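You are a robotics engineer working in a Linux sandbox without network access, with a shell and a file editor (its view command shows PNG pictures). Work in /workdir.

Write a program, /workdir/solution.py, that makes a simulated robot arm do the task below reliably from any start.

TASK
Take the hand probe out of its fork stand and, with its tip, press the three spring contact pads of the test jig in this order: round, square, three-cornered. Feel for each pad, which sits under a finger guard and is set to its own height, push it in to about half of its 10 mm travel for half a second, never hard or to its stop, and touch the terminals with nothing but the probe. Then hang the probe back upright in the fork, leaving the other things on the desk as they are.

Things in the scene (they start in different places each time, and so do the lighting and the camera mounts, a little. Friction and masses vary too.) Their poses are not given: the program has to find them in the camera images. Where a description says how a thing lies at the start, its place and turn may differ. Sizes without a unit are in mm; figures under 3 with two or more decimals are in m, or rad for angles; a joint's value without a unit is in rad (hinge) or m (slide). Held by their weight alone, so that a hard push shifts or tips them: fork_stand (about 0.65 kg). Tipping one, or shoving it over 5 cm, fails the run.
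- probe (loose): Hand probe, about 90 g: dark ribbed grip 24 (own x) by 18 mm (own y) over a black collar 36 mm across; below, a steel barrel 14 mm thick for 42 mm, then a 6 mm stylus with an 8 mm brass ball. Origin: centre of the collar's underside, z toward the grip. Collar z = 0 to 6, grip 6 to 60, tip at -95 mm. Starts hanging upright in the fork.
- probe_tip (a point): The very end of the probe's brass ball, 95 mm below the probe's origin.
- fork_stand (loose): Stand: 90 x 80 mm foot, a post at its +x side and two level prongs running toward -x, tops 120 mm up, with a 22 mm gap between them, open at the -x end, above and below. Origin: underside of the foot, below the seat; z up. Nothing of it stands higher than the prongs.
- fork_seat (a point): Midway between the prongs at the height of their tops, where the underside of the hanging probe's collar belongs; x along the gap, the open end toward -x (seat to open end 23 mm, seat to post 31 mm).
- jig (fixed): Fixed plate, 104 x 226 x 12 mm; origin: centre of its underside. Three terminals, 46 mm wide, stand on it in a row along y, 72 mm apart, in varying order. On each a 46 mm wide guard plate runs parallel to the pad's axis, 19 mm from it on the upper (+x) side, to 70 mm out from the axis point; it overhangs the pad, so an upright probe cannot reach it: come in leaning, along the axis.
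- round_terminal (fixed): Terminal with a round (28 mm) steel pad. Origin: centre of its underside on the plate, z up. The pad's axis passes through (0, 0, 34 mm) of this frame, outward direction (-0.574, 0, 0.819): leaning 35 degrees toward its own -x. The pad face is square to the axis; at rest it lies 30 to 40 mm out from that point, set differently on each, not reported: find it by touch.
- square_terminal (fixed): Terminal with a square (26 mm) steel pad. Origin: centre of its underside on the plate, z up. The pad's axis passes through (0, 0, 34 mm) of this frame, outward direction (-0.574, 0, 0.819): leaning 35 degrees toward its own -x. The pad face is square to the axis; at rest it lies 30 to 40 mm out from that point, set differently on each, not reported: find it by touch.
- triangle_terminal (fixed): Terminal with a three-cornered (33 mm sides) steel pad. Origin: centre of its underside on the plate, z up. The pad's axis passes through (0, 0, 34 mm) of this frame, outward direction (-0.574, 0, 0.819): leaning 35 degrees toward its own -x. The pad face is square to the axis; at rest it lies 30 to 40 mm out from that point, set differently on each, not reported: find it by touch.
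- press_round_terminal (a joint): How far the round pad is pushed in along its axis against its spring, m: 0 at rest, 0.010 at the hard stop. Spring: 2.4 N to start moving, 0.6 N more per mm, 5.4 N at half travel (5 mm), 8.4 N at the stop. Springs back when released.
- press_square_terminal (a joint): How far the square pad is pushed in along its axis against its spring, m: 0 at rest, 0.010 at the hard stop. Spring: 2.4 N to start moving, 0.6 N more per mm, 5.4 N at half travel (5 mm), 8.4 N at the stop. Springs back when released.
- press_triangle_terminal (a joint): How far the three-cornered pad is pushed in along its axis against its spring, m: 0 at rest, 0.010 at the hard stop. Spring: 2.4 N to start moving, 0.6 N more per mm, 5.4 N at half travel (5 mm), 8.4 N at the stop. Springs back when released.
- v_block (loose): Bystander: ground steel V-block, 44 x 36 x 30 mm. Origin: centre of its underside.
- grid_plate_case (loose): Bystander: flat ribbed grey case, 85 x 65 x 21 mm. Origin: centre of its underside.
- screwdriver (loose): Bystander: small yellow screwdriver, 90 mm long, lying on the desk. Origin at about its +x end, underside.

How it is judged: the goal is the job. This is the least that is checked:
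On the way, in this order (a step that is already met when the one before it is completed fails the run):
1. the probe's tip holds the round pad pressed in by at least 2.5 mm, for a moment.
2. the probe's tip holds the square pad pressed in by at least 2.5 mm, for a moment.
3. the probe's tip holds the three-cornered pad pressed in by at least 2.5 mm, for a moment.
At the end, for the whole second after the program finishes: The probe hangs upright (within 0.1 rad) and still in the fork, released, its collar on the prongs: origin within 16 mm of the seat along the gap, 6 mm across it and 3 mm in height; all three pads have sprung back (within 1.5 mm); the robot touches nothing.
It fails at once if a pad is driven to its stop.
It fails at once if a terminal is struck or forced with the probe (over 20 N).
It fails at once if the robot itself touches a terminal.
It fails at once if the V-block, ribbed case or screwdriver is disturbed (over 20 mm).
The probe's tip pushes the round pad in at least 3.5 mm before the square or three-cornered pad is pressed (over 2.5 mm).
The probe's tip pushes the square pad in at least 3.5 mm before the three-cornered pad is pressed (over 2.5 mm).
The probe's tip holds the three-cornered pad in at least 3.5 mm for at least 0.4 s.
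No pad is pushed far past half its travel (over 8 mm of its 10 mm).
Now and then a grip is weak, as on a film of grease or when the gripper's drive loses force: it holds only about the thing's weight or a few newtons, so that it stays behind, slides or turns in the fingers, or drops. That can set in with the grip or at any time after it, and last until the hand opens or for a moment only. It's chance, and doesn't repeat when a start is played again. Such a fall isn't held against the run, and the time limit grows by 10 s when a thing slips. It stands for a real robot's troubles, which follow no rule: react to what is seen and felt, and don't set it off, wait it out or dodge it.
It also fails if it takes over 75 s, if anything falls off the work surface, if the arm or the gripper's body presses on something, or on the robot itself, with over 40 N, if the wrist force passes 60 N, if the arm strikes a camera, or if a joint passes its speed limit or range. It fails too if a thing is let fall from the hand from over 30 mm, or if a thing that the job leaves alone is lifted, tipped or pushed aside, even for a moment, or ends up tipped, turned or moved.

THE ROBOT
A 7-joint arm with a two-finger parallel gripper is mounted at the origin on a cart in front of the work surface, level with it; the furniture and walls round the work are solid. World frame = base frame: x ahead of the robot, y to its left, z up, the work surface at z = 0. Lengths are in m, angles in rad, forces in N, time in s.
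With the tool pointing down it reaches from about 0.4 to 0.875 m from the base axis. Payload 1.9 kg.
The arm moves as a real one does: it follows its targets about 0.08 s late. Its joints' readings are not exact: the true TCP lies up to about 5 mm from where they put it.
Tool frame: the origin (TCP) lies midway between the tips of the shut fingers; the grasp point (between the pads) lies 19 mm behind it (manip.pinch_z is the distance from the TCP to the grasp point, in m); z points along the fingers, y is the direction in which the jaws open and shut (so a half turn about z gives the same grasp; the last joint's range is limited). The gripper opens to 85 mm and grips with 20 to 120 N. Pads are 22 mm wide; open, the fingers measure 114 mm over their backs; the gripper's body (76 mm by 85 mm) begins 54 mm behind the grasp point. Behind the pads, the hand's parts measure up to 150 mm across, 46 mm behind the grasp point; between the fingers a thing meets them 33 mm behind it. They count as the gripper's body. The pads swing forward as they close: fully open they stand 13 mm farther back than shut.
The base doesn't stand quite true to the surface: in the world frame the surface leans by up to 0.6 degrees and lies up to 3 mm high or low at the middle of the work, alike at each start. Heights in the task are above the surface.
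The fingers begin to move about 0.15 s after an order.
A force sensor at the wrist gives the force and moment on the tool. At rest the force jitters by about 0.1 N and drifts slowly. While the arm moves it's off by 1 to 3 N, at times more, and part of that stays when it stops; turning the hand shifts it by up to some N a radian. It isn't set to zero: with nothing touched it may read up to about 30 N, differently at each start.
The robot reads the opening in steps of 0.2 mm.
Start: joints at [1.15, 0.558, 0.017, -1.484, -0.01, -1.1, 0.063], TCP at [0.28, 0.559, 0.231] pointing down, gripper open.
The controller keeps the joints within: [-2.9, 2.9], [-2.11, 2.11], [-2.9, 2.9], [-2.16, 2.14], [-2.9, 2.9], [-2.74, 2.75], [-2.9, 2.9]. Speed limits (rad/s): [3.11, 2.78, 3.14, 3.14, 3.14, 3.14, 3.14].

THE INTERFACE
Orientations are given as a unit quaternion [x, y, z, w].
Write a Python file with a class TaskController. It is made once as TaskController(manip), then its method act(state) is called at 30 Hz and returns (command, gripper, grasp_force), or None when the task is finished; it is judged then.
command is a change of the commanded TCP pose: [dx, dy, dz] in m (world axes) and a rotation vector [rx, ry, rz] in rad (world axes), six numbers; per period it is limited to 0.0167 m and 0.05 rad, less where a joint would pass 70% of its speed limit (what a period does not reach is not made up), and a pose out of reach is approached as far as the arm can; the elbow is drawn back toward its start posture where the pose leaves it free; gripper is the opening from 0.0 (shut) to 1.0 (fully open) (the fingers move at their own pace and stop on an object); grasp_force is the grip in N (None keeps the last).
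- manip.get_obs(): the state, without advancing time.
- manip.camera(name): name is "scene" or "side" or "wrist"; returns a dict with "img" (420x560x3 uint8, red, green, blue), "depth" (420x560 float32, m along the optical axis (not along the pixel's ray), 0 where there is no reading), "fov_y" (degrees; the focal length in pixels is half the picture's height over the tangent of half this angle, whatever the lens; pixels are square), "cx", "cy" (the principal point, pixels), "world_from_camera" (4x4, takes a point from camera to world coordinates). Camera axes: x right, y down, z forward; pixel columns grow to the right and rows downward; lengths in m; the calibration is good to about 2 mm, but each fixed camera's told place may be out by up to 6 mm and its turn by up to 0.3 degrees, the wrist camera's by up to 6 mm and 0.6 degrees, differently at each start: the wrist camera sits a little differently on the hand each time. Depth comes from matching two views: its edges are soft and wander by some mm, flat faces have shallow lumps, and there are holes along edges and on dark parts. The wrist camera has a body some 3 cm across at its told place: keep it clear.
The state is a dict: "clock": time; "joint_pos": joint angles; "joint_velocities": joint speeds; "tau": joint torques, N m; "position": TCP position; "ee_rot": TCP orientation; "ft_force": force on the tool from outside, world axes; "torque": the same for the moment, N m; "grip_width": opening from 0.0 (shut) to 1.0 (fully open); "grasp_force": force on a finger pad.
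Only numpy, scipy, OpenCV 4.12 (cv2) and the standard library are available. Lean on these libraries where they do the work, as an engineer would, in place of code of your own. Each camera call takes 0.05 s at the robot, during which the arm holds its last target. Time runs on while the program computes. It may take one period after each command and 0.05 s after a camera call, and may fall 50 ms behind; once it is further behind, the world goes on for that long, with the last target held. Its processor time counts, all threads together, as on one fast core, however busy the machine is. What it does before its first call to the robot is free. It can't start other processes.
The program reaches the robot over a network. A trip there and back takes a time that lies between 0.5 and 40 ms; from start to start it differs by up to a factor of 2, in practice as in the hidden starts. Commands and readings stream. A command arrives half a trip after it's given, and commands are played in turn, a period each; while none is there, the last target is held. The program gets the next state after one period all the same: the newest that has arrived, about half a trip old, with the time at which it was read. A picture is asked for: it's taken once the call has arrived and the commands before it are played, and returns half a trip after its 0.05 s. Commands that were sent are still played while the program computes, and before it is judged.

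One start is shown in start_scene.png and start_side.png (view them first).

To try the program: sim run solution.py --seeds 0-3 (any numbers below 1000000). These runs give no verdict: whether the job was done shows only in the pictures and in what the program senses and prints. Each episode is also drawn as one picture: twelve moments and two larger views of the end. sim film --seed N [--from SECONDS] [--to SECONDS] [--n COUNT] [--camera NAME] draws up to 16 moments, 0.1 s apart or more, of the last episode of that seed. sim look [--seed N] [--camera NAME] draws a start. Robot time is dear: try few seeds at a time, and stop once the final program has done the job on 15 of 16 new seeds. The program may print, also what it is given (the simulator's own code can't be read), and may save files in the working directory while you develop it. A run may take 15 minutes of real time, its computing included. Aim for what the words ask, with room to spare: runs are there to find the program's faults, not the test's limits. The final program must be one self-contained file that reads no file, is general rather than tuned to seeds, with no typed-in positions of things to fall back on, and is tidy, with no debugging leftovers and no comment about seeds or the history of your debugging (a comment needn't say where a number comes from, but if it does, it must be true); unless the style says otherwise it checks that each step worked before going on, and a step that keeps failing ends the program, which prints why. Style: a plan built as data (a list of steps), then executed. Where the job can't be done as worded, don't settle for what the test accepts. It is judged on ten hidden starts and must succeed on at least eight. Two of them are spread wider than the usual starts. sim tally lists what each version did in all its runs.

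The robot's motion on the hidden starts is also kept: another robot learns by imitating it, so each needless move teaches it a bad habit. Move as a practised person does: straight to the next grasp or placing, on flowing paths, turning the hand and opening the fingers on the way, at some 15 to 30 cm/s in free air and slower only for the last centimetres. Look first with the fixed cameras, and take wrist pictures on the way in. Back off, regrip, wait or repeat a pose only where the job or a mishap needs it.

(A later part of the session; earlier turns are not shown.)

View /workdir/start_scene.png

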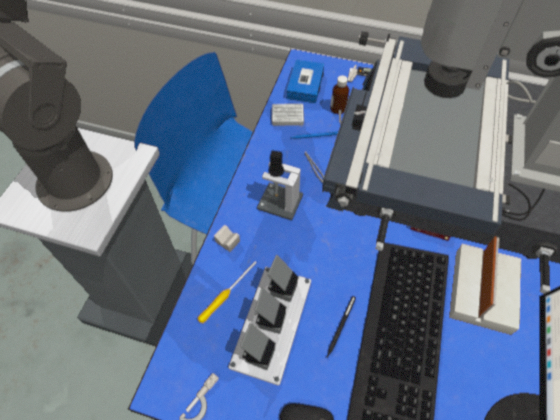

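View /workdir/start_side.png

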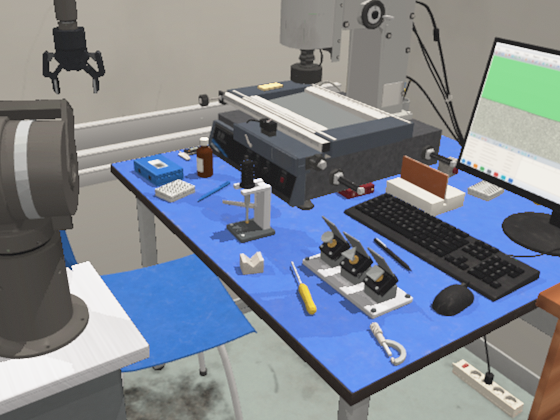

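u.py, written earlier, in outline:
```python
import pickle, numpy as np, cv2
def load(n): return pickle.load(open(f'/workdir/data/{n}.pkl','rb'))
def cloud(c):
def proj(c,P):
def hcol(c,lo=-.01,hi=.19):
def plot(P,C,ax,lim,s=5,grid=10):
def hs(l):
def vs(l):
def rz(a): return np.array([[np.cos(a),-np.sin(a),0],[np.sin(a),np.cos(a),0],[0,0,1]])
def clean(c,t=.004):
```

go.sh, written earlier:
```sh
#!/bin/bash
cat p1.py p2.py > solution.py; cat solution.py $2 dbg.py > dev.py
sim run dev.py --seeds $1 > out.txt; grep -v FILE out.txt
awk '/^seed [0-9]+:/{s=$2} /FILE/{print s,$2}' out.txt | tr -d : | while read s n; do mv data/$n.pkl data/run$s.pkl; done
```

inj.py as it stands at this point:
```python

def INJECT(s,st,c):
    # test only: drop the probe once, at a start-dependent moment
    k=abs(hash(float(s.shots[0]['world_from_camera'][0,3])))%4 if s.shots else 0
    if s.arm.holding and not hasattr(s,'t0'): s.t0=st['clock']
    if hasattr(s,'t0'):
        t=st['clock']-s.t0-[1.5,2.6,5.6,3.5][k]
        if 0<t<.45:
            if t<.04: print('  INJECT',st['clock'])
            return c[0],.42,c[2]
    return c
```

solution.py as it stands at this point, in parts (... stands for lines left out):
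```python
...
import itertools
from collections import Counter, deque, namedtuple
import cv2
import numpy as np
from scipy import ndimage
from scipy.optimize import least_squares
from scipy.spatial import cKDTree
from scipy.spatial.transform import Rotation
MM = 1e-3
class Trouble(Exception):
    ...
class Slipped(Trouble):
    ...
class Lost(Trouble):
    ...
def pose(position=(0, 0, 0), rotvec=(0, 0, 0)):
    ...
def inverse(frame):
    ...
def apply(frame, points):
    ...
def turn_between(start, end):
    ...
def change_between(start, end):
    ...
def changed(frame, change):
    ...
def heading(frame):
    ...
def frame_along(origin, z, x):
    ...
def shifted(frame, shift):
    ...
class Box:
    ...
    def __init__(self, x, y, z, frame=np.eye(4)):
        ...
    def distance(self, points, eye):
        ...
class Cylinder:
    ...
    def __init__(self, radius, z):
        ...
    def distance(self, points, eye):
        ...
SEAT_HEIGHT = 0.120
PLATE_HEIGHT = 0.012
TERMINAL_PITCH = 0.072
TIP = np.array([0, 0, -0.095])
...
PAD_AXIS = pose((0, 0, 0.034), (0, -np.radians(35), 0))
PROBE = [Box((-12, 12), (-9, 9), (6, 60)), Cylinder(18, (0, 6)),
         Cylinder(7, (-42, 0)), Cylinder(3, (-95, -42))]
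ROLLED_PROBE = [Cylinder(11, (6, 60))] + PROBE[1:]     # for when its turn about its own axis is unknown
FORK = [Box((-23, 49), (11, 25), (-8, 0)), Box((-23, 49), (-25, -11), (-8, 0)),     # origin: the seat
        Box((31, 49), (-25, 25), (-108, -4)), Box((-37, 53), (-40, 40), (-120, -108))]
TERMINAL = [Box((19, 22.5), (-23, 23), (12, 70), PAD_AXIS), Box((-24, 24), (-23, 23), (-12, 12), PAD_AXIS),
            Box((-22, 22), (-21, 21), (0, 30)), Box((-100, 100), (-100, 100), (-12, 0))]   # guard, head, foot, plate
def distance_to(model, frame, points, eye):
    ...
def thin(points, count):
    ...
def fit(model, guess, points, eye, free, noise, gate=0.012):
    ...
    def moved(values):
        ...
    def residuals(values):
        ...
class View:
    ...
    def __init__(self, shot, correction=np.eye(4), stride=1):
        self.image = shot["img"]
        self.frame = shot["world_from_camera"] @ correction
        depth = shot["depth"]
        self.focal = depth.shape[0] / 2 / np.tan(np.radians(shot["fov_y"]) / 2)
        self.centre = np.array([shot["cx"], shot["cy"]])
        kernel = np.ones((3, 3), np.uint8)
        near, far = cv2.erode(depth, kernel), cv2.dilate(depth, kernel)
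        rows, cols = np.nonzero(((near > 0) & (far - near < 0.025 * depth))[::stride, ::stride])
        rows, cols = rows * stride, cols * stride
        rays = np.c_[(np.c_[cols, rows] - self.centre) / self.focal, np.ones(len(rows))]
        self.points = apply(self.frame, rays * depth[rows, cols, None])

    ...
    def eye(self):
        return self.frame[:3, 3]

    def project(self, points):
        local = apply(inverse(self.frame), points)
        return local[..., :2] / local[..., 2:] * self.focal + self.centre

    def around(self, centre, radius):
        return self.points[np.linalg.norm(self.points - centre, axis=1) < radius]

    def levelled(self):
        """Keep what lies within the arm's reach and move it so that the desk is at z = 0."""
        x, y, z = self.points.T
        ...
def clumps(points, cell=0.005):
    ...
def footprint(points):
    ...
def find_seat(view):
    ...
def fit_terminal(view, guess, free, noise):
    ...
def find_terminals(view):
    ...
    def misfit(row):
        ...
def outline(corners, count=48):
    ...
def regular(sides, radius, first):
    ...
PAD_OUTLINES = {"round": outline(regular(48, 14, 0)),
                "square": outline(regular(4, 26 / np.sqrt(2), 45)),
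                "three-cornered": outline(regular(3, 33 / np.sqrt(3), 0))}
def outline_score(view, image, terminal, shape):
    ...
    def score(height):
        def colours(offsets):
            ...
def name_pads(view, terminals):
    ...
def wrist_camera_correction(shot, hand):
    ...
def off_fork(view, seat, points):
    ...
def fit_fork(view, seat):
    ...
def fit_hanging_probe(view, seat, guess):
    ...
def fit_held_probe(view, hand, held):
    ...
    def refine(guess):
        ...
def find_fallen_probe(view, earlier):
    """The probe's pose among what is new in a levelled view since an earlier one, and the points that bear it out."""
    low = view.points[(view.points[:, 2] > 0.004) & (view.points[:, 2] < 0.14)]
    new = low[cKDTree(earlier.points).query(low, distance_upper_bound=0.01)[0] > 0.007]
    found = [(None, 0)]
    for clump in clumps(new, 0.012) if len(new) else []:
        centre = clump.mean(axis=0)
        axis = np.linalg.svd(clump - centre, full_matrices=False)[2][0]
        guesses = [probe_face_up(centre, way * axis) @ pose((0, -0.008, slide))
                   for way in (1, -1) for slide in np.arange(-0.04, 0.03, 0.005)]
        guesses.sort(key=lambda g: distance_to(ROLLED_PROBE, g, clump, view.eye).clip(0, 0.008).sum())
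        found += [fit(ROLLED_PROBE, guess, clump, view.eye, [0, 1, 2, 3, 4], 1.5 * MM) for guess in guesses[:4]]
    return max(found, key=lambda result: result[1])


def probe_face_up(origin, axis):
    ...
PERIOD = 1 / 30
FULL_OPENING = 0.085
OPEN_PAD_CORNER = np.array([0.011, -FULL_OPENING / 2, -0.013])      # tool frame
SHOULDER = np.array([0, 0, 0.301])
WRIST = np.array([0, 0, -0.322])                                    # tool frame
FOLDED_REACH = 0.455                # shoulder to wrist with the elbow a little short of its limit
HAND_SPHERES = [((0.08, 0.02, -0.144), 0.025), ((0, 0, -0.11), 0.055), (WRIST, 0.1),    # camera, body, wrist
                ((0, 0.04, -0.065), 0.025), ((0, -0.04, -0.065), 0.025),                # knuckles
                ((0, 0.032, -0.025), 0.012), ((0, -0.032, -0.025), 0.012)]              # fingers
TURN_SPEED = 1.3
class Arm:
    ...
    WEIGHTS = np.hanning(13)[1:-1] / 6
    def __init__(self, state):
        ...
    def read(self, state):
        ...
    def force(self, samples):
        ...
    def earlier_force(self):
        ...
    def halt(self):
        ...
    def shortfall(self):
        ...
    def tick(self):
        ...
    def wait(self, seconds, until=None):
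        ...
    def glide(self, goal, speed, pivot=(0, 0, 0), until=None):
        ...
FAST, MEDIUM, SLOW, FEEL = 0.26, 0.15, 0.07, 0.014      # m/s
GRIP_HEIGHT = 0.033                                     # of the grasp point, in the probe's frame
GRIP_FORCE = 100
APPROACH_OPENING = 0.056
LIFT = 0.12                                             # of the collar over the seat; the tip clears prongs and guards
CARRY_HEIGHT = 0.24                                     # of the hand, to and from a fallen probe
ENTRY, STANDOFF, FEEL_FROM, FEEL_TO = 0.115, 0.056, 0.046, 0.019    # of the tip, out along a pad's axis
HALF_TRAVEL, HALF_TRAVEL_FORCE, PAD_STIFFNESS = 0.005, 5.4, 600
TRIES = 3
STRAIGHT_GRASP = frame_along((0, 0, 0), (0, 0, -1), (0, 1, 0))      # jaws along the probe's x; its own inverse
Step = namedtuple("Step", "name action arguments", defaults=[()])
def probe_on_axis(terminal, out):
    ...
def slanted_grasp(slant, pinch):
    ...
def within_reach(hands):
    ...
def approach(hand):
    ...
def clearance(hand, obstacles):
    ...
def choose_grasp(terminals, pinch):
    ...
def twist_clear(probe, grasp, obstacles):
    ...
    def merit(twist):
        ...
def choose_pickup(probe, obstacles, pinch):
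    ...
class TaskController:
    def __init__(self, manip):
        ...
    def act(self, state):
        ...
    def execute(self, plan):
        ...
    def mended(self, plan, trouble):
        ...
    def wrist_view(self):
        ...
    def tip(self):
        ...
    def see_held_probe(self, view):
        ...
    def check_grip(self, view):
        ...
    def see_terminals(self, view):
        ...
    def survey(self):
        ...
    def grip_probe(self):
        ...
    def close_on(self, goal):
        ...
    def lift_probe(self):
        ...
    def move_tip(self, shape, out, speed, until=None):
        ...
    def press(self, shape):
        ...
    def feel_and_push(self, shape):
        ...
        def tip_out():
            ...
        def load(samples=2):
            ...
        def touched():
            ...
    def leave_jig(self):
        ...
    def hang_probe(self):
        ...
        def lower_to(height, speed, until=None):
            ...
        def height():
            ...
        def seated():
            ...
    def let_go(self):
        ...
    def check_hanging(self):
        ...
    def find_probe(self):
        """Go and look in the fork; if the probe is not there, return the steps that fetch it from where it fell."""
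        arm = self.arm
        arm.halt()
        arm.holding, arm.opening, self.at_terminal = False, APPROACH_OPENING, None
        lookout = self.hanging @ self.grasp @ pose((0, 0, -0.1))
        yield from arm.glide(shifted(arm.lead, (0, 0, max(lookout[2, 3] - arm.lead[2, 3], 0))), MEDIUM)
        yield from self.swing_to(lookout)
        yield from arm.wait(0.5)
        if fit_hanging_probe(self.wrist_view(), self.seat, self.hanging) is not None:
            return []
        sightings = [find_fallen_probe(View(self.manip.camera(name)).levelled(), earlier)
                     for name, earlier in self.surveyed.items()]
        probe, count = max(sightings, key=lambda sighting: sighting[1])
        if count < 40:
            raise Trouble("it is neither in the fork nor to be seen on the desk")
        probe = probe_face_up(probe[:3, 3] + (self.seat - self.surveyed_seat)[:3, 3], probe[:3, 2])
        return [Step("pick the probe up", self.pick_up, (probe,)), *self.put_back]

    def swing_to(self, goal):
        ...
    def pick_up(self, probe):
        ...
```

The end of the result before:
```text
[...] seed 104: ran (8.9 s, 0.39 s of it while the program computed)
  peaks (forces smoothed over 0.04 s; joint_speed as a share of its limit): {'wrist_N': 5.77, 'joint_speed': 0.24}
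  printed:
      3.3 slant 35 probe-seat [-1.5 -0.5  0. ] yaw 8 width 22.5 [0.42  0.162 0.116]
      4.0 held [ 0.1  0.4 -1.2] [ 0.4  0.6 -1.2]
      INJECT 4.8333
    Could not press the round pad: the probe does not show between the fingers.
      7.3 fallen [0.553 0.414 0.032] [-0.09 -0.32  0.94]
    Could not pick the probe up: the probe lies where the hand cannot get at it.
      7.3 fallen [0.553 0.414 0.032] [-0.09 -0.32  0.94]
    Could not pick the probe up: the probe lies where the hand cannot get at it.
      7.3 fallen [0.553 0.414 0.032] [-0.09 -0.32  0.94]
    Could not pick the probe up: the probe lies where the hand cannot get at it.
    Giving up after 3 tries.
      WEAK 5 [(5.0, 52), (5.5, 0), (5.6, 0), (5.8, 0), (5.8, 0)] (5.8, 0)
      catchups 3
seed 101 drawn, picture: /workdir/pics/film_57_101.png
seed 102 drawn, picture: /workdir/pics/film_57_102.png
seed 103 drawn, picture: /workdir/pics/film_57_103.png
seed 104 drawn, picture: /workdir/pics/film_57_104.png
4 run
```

```bash
cd /workdir; python3 -c "
from u import *
r=[]
for n in (101,102,103,104):
    d=load(f'run{n}');r.append(hs([c['img'][...,::-1] for c in [[c for c in d['shots'] if c['name']==k][-1] for k in ('wrist','scene','side')]]))
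cv2.imwrite('a.png',vs(r))"
```

View /workdir/a.png

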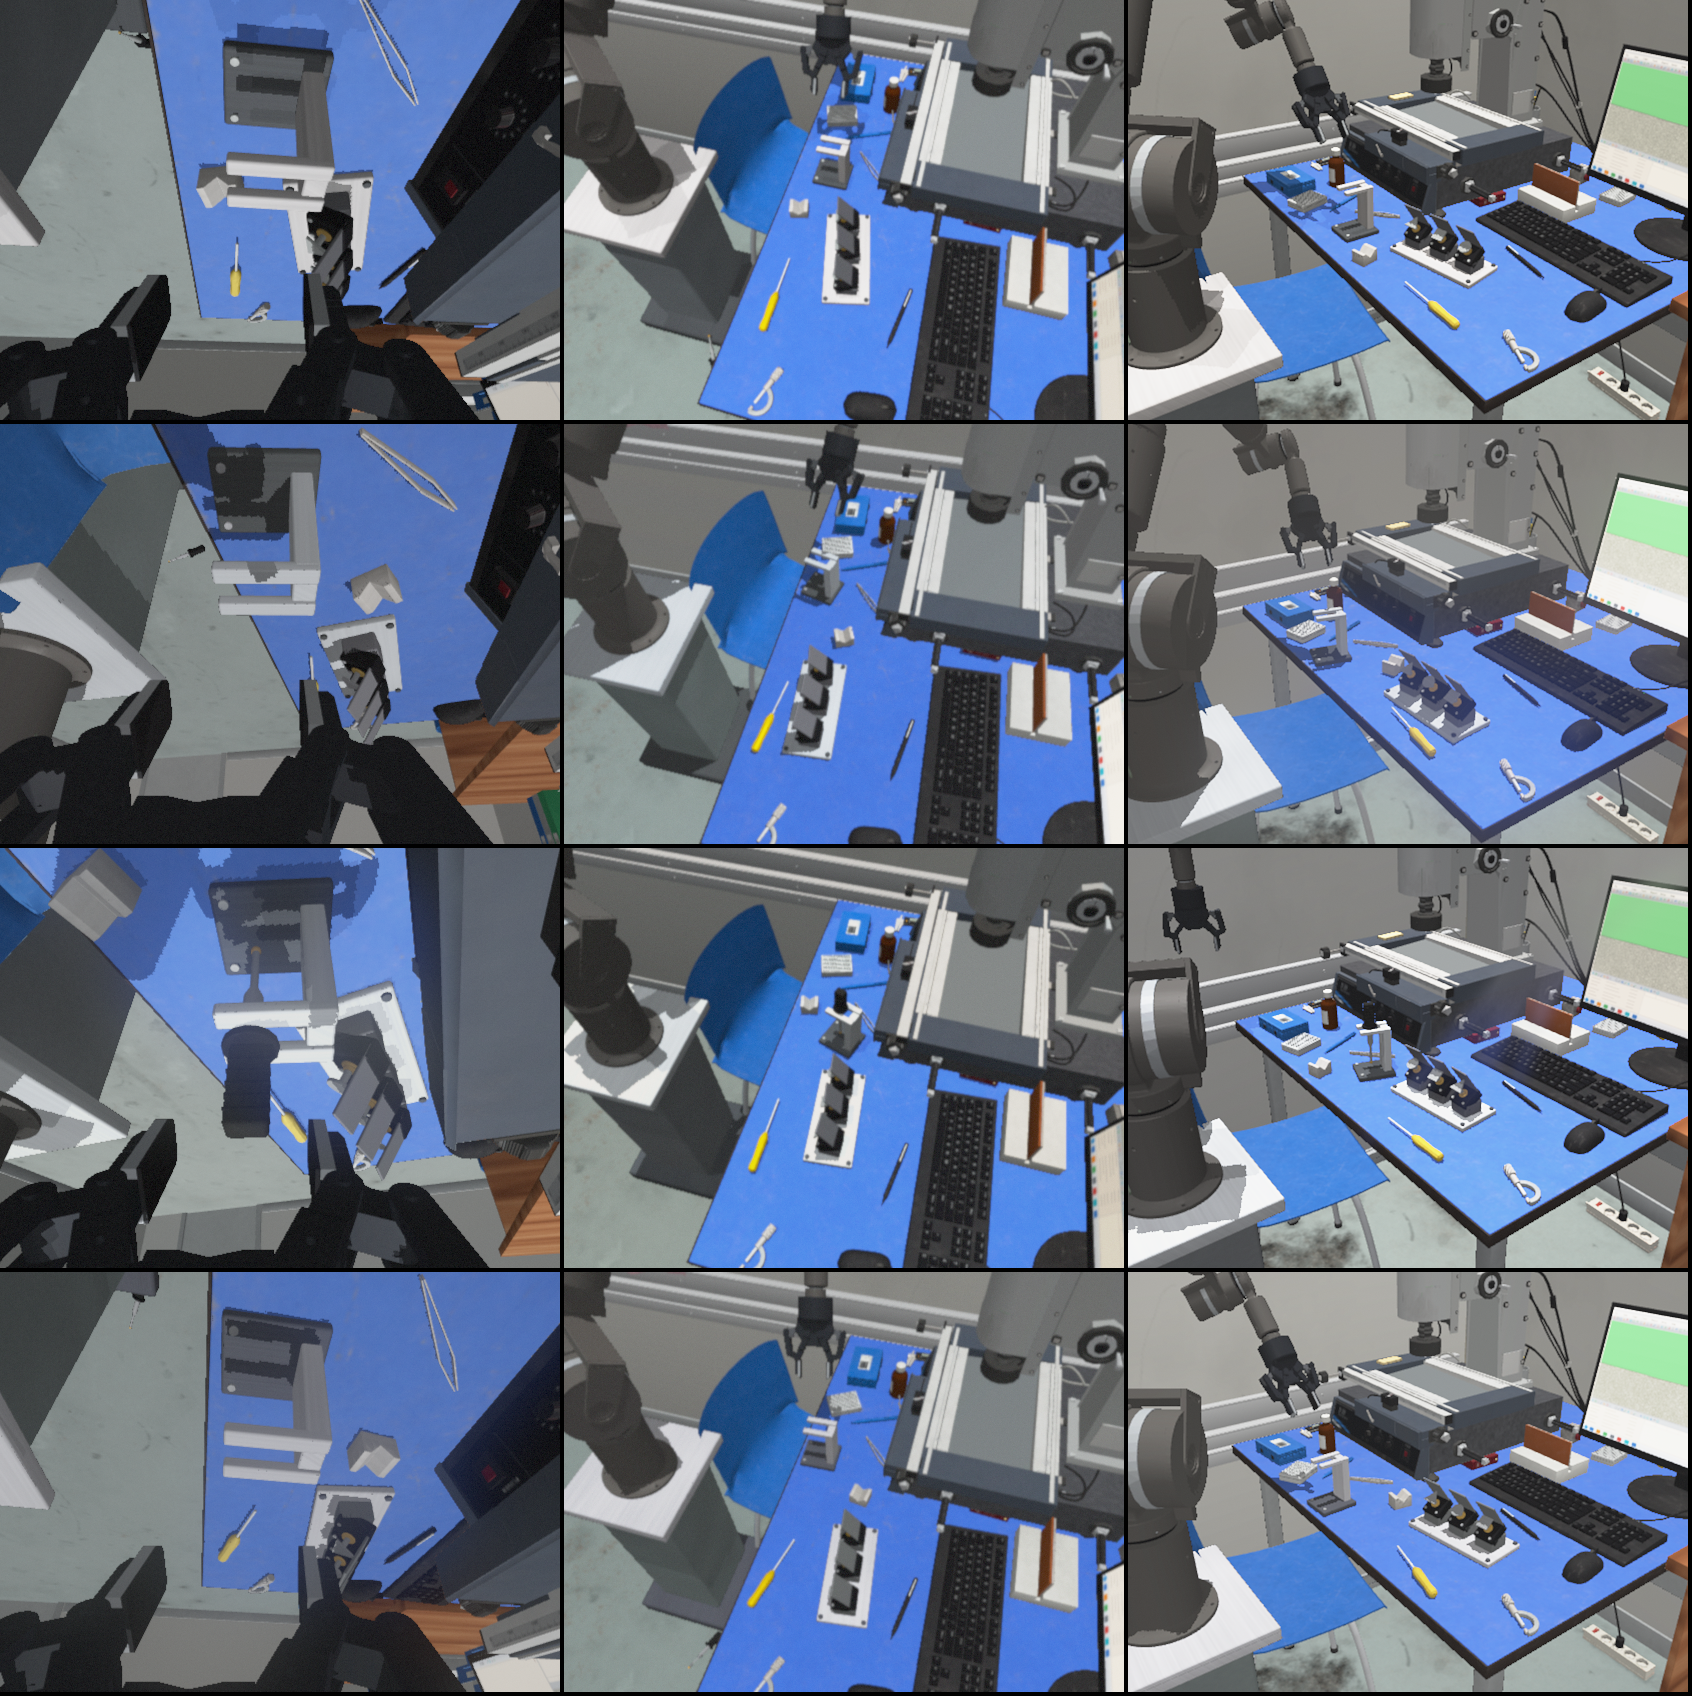

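```bash
cd /workdir; cat > ed.py <<'E'
class F:
    def __init__(s,n): s.n=n; s.s=open(n).read()
    def rep(s,a,b):
        assert a in s.s,a
        s.s=s.s.replace(a,b); s.w()
    def between(s,a,b,new):
        i=s.s.index(a);j=s.s.index(b,i);s.s=s.s[:i]+new+s.s[j:]; s.w()
    def w(s): open(s.n,'w').write(s.s)
E
python3 - <<'E'
from ed import F
f=F('p1.py')
f.rep('''        near, far = cv2.erode(depth, kernel), cv2.dilate(depth, kernel)
        rows, cols = np.nonzero(((near > 0) & (far - near < 0.025 * depth))[::stride, ::stride])''','''        self.near, far = cv2.erode(depth, kernel), cv2.dilate(depth, kernel)
        rows, cols = np.nonzero(((self.near > 0) & (far - self.near < 0.025 * depth))[::stride, ::stride])''')
f.rep('''    def around(self''','''    def saw_past(self, points):
        """Which of the points lie in space that this view saw empty."""
        pixels = self.project(points).astype(np.float32)
        depths = ndimage.map_coordinates(self.near, pixels.T[::-1], order=0)
        return depths - apply(inverse(self.frame), points)[:, 2] > 0.006

    def around(self''')
f.rep("self.project(points).astype(np.float32)\n        depths = ndimage.map_coordinates(self.near, pixels.T[::-1], order=0)","self.project(points)\n        depths = ndimage.map_coordinates(self.near, pixels.T[::-1], order=0)")
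f=F('p2.py')
f.rep("(view.points[:, 2] < 0.14)]","(view.points[:, 2] < 0.07)]")
f.rep("low[cKDTree(earlier.points).query(low, distance_upper_bound=0.01)[0] > 0.007]","low[earlier.saw_past(low)]")
f.rep("        centre = clump.mean(axis=0)\n","        if not 0.04 < footprint(clump)[1] < 0.18:\n            continue\n        centre = clump.mean(axis=0)\n")
f.rep("if count < 40:","if count < 60 or abs(probe[2, 2]) > 0.5:")
E
cat p1.py p2.py > solution.py; cat > t9.py <<'E'
import sys,u
from solution import *
for n in sys.argv[1:]:
    d=u.load('run'+n)
    for k in('scene','side'):
        S=[c for c in d['shots'] if c['name']==k]
        p,c=find_fallen_probe(View(S[-1]).levelled(),View(S[0]).levelled());print(n,k,c,None if p is None else (p[:3,3],p[:3,2]))
E
python3 t9.py 101 102 104
sed -i 's/\[1.5,2.6,5.6,3.5\]\[k\]/[1.1,2.6,5.6,3.5][k]/' inj.py; ./go.sh 20-21 inj.py | grep -vE "term " | cut -c1-200;./go.sh 16-17 inj.py | grep -vE "term " | cut -c1-200
```

```text
101 scene 0 None
101 side 0 None
102 scene 0 None
102 side 0 None
104 scene 0 None
104 side 0 None
seed 20: stopped at 11.02 s: the force at the wrist passed 60 N (11.02 s, 0.27 s of it while the program computed)
  peaks (forces smoothed over 0.04 s; joint_speed as a share of its limit): {'wrist_N': 62.34, 'joint_speed': 0.46}
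  printed:
      3.6 slant 35 probe-seat [3.  0.3 0. ] yaw 3 width 22.5 [0.502 0.118 0.116]
      4.3 held [ 0.1  2.3 -1.6] [-0.2  1.6 -1.6]
      INJECT 4.7167
      INJECT 4.75
    Could not press the round pad: the probe has left the hand.
      7.2 fallen [ 0.536 -0.163  0.012] [-0.39 -0.91 -0.13]
seed 21: stopped at 13.19 s: the force at the wrist passed 60 N (13.19 s, 0.45 s of it while the program computed)
  peaks (forces smoothed over 0.04 s; joint_speed as a share of its limit): {'wrist_N': 61.02, 'joint_speed': 0.42}
  printed:
      3.7 slant 35 probe-seat [ 4.  -0.1  0. ] yaw -5 width 22.5 [0.495 0.122 0.115]
      4.4 held [-0.1  0.8 -1.2] [ 0.1  0.5 -1.2]
      INJECT 4.8333
    Could not press the round pad: the probe has left the hand.
      7.2 fallen [ 0.422 -0.16   0.013] [ 0.83  0.54 -0.13]
seed 20 drawn, picture: /workdir/pics/film_59_20.png
seed 21 drawn, picture: /workdir/pics/film_59_21.png
2 run
seed 16: ran (10.28 s, 0.41 s of it while the program computed)
  peaks (forces smoothed over 0.04 s; joint_speed as a share of its limit): {'wrist_N': 5.58, 'joint_speed': 0.21}
  printed:
      3.9 slant 35 probe-seat [-4.4 -0.2  0. ] yaw -5 width 22.5 [0.52  0.092 0.116]
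      4.6 held [ 0.4  2.8 -1.1] [ 1.2  2.3 -1.1]
      INJECT 4.9583
      INJECT 4.9917
    Could not press the round pad: the probe has left the hand.
    Could not find the probe: it is neither in the fork nor to be seen on the desk.
    Could not find the probe: it is neither in the fork nor to be seen on the desk.
    Could not find the probe: it is neither in the fork nor to be seen on the desk.
    Giving up after 3 tries.
      catchups 2
seed 17: ran (10.23 s, 0.17 s of it while the program computed)
  peaks (forces smoothed over 0.04 s; joint_speed as a share of its limit): {'wrist_N': 3.97, 'joint_speed': 0.25}
  printed:
      3.6 slant 35 probe-seat [1. 0. 0.] yaw 6 width 22.5 [0.47  0.09  0.116]
      4.3 held [ 0.4  0.4 -0.9] [ 0.5  0.2 -0.9]
      INJECT 4.7083
    Could not press the round pad: the probe has left the hand.
    Could not find the probe: it is neither in the fork nor to be seen on the desk.
    Could not find the probe: it is neither in the fork nor to be seen on the desk.
    Could not find the probe: it is neither in the fork nor to be seen on the desk.
    Giving up after 3 tries.
      catchups 4
seed 16 drawn, picture: /workdir/pics/film_61_16.png
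seed 17 drawn, picture: /workdir/pics/film_61_17.png
2 run
```

View /workdir/pics/film_59_20.png

View /workdir/pics/film_59_21.png

```bash
cd /workdir; python3 -c "
from u import *
r=[]
for n in (16,17):
    d=load(f'run{n}');r.append(hs([c['img'][...,::-1] for c in [[c for c in d['shots'] if c['name']==k][-1] for k in ('wrist','scene','side')]]))
cv2.imwrite('a.png',vs(r))"
```

View /workdir/a.png

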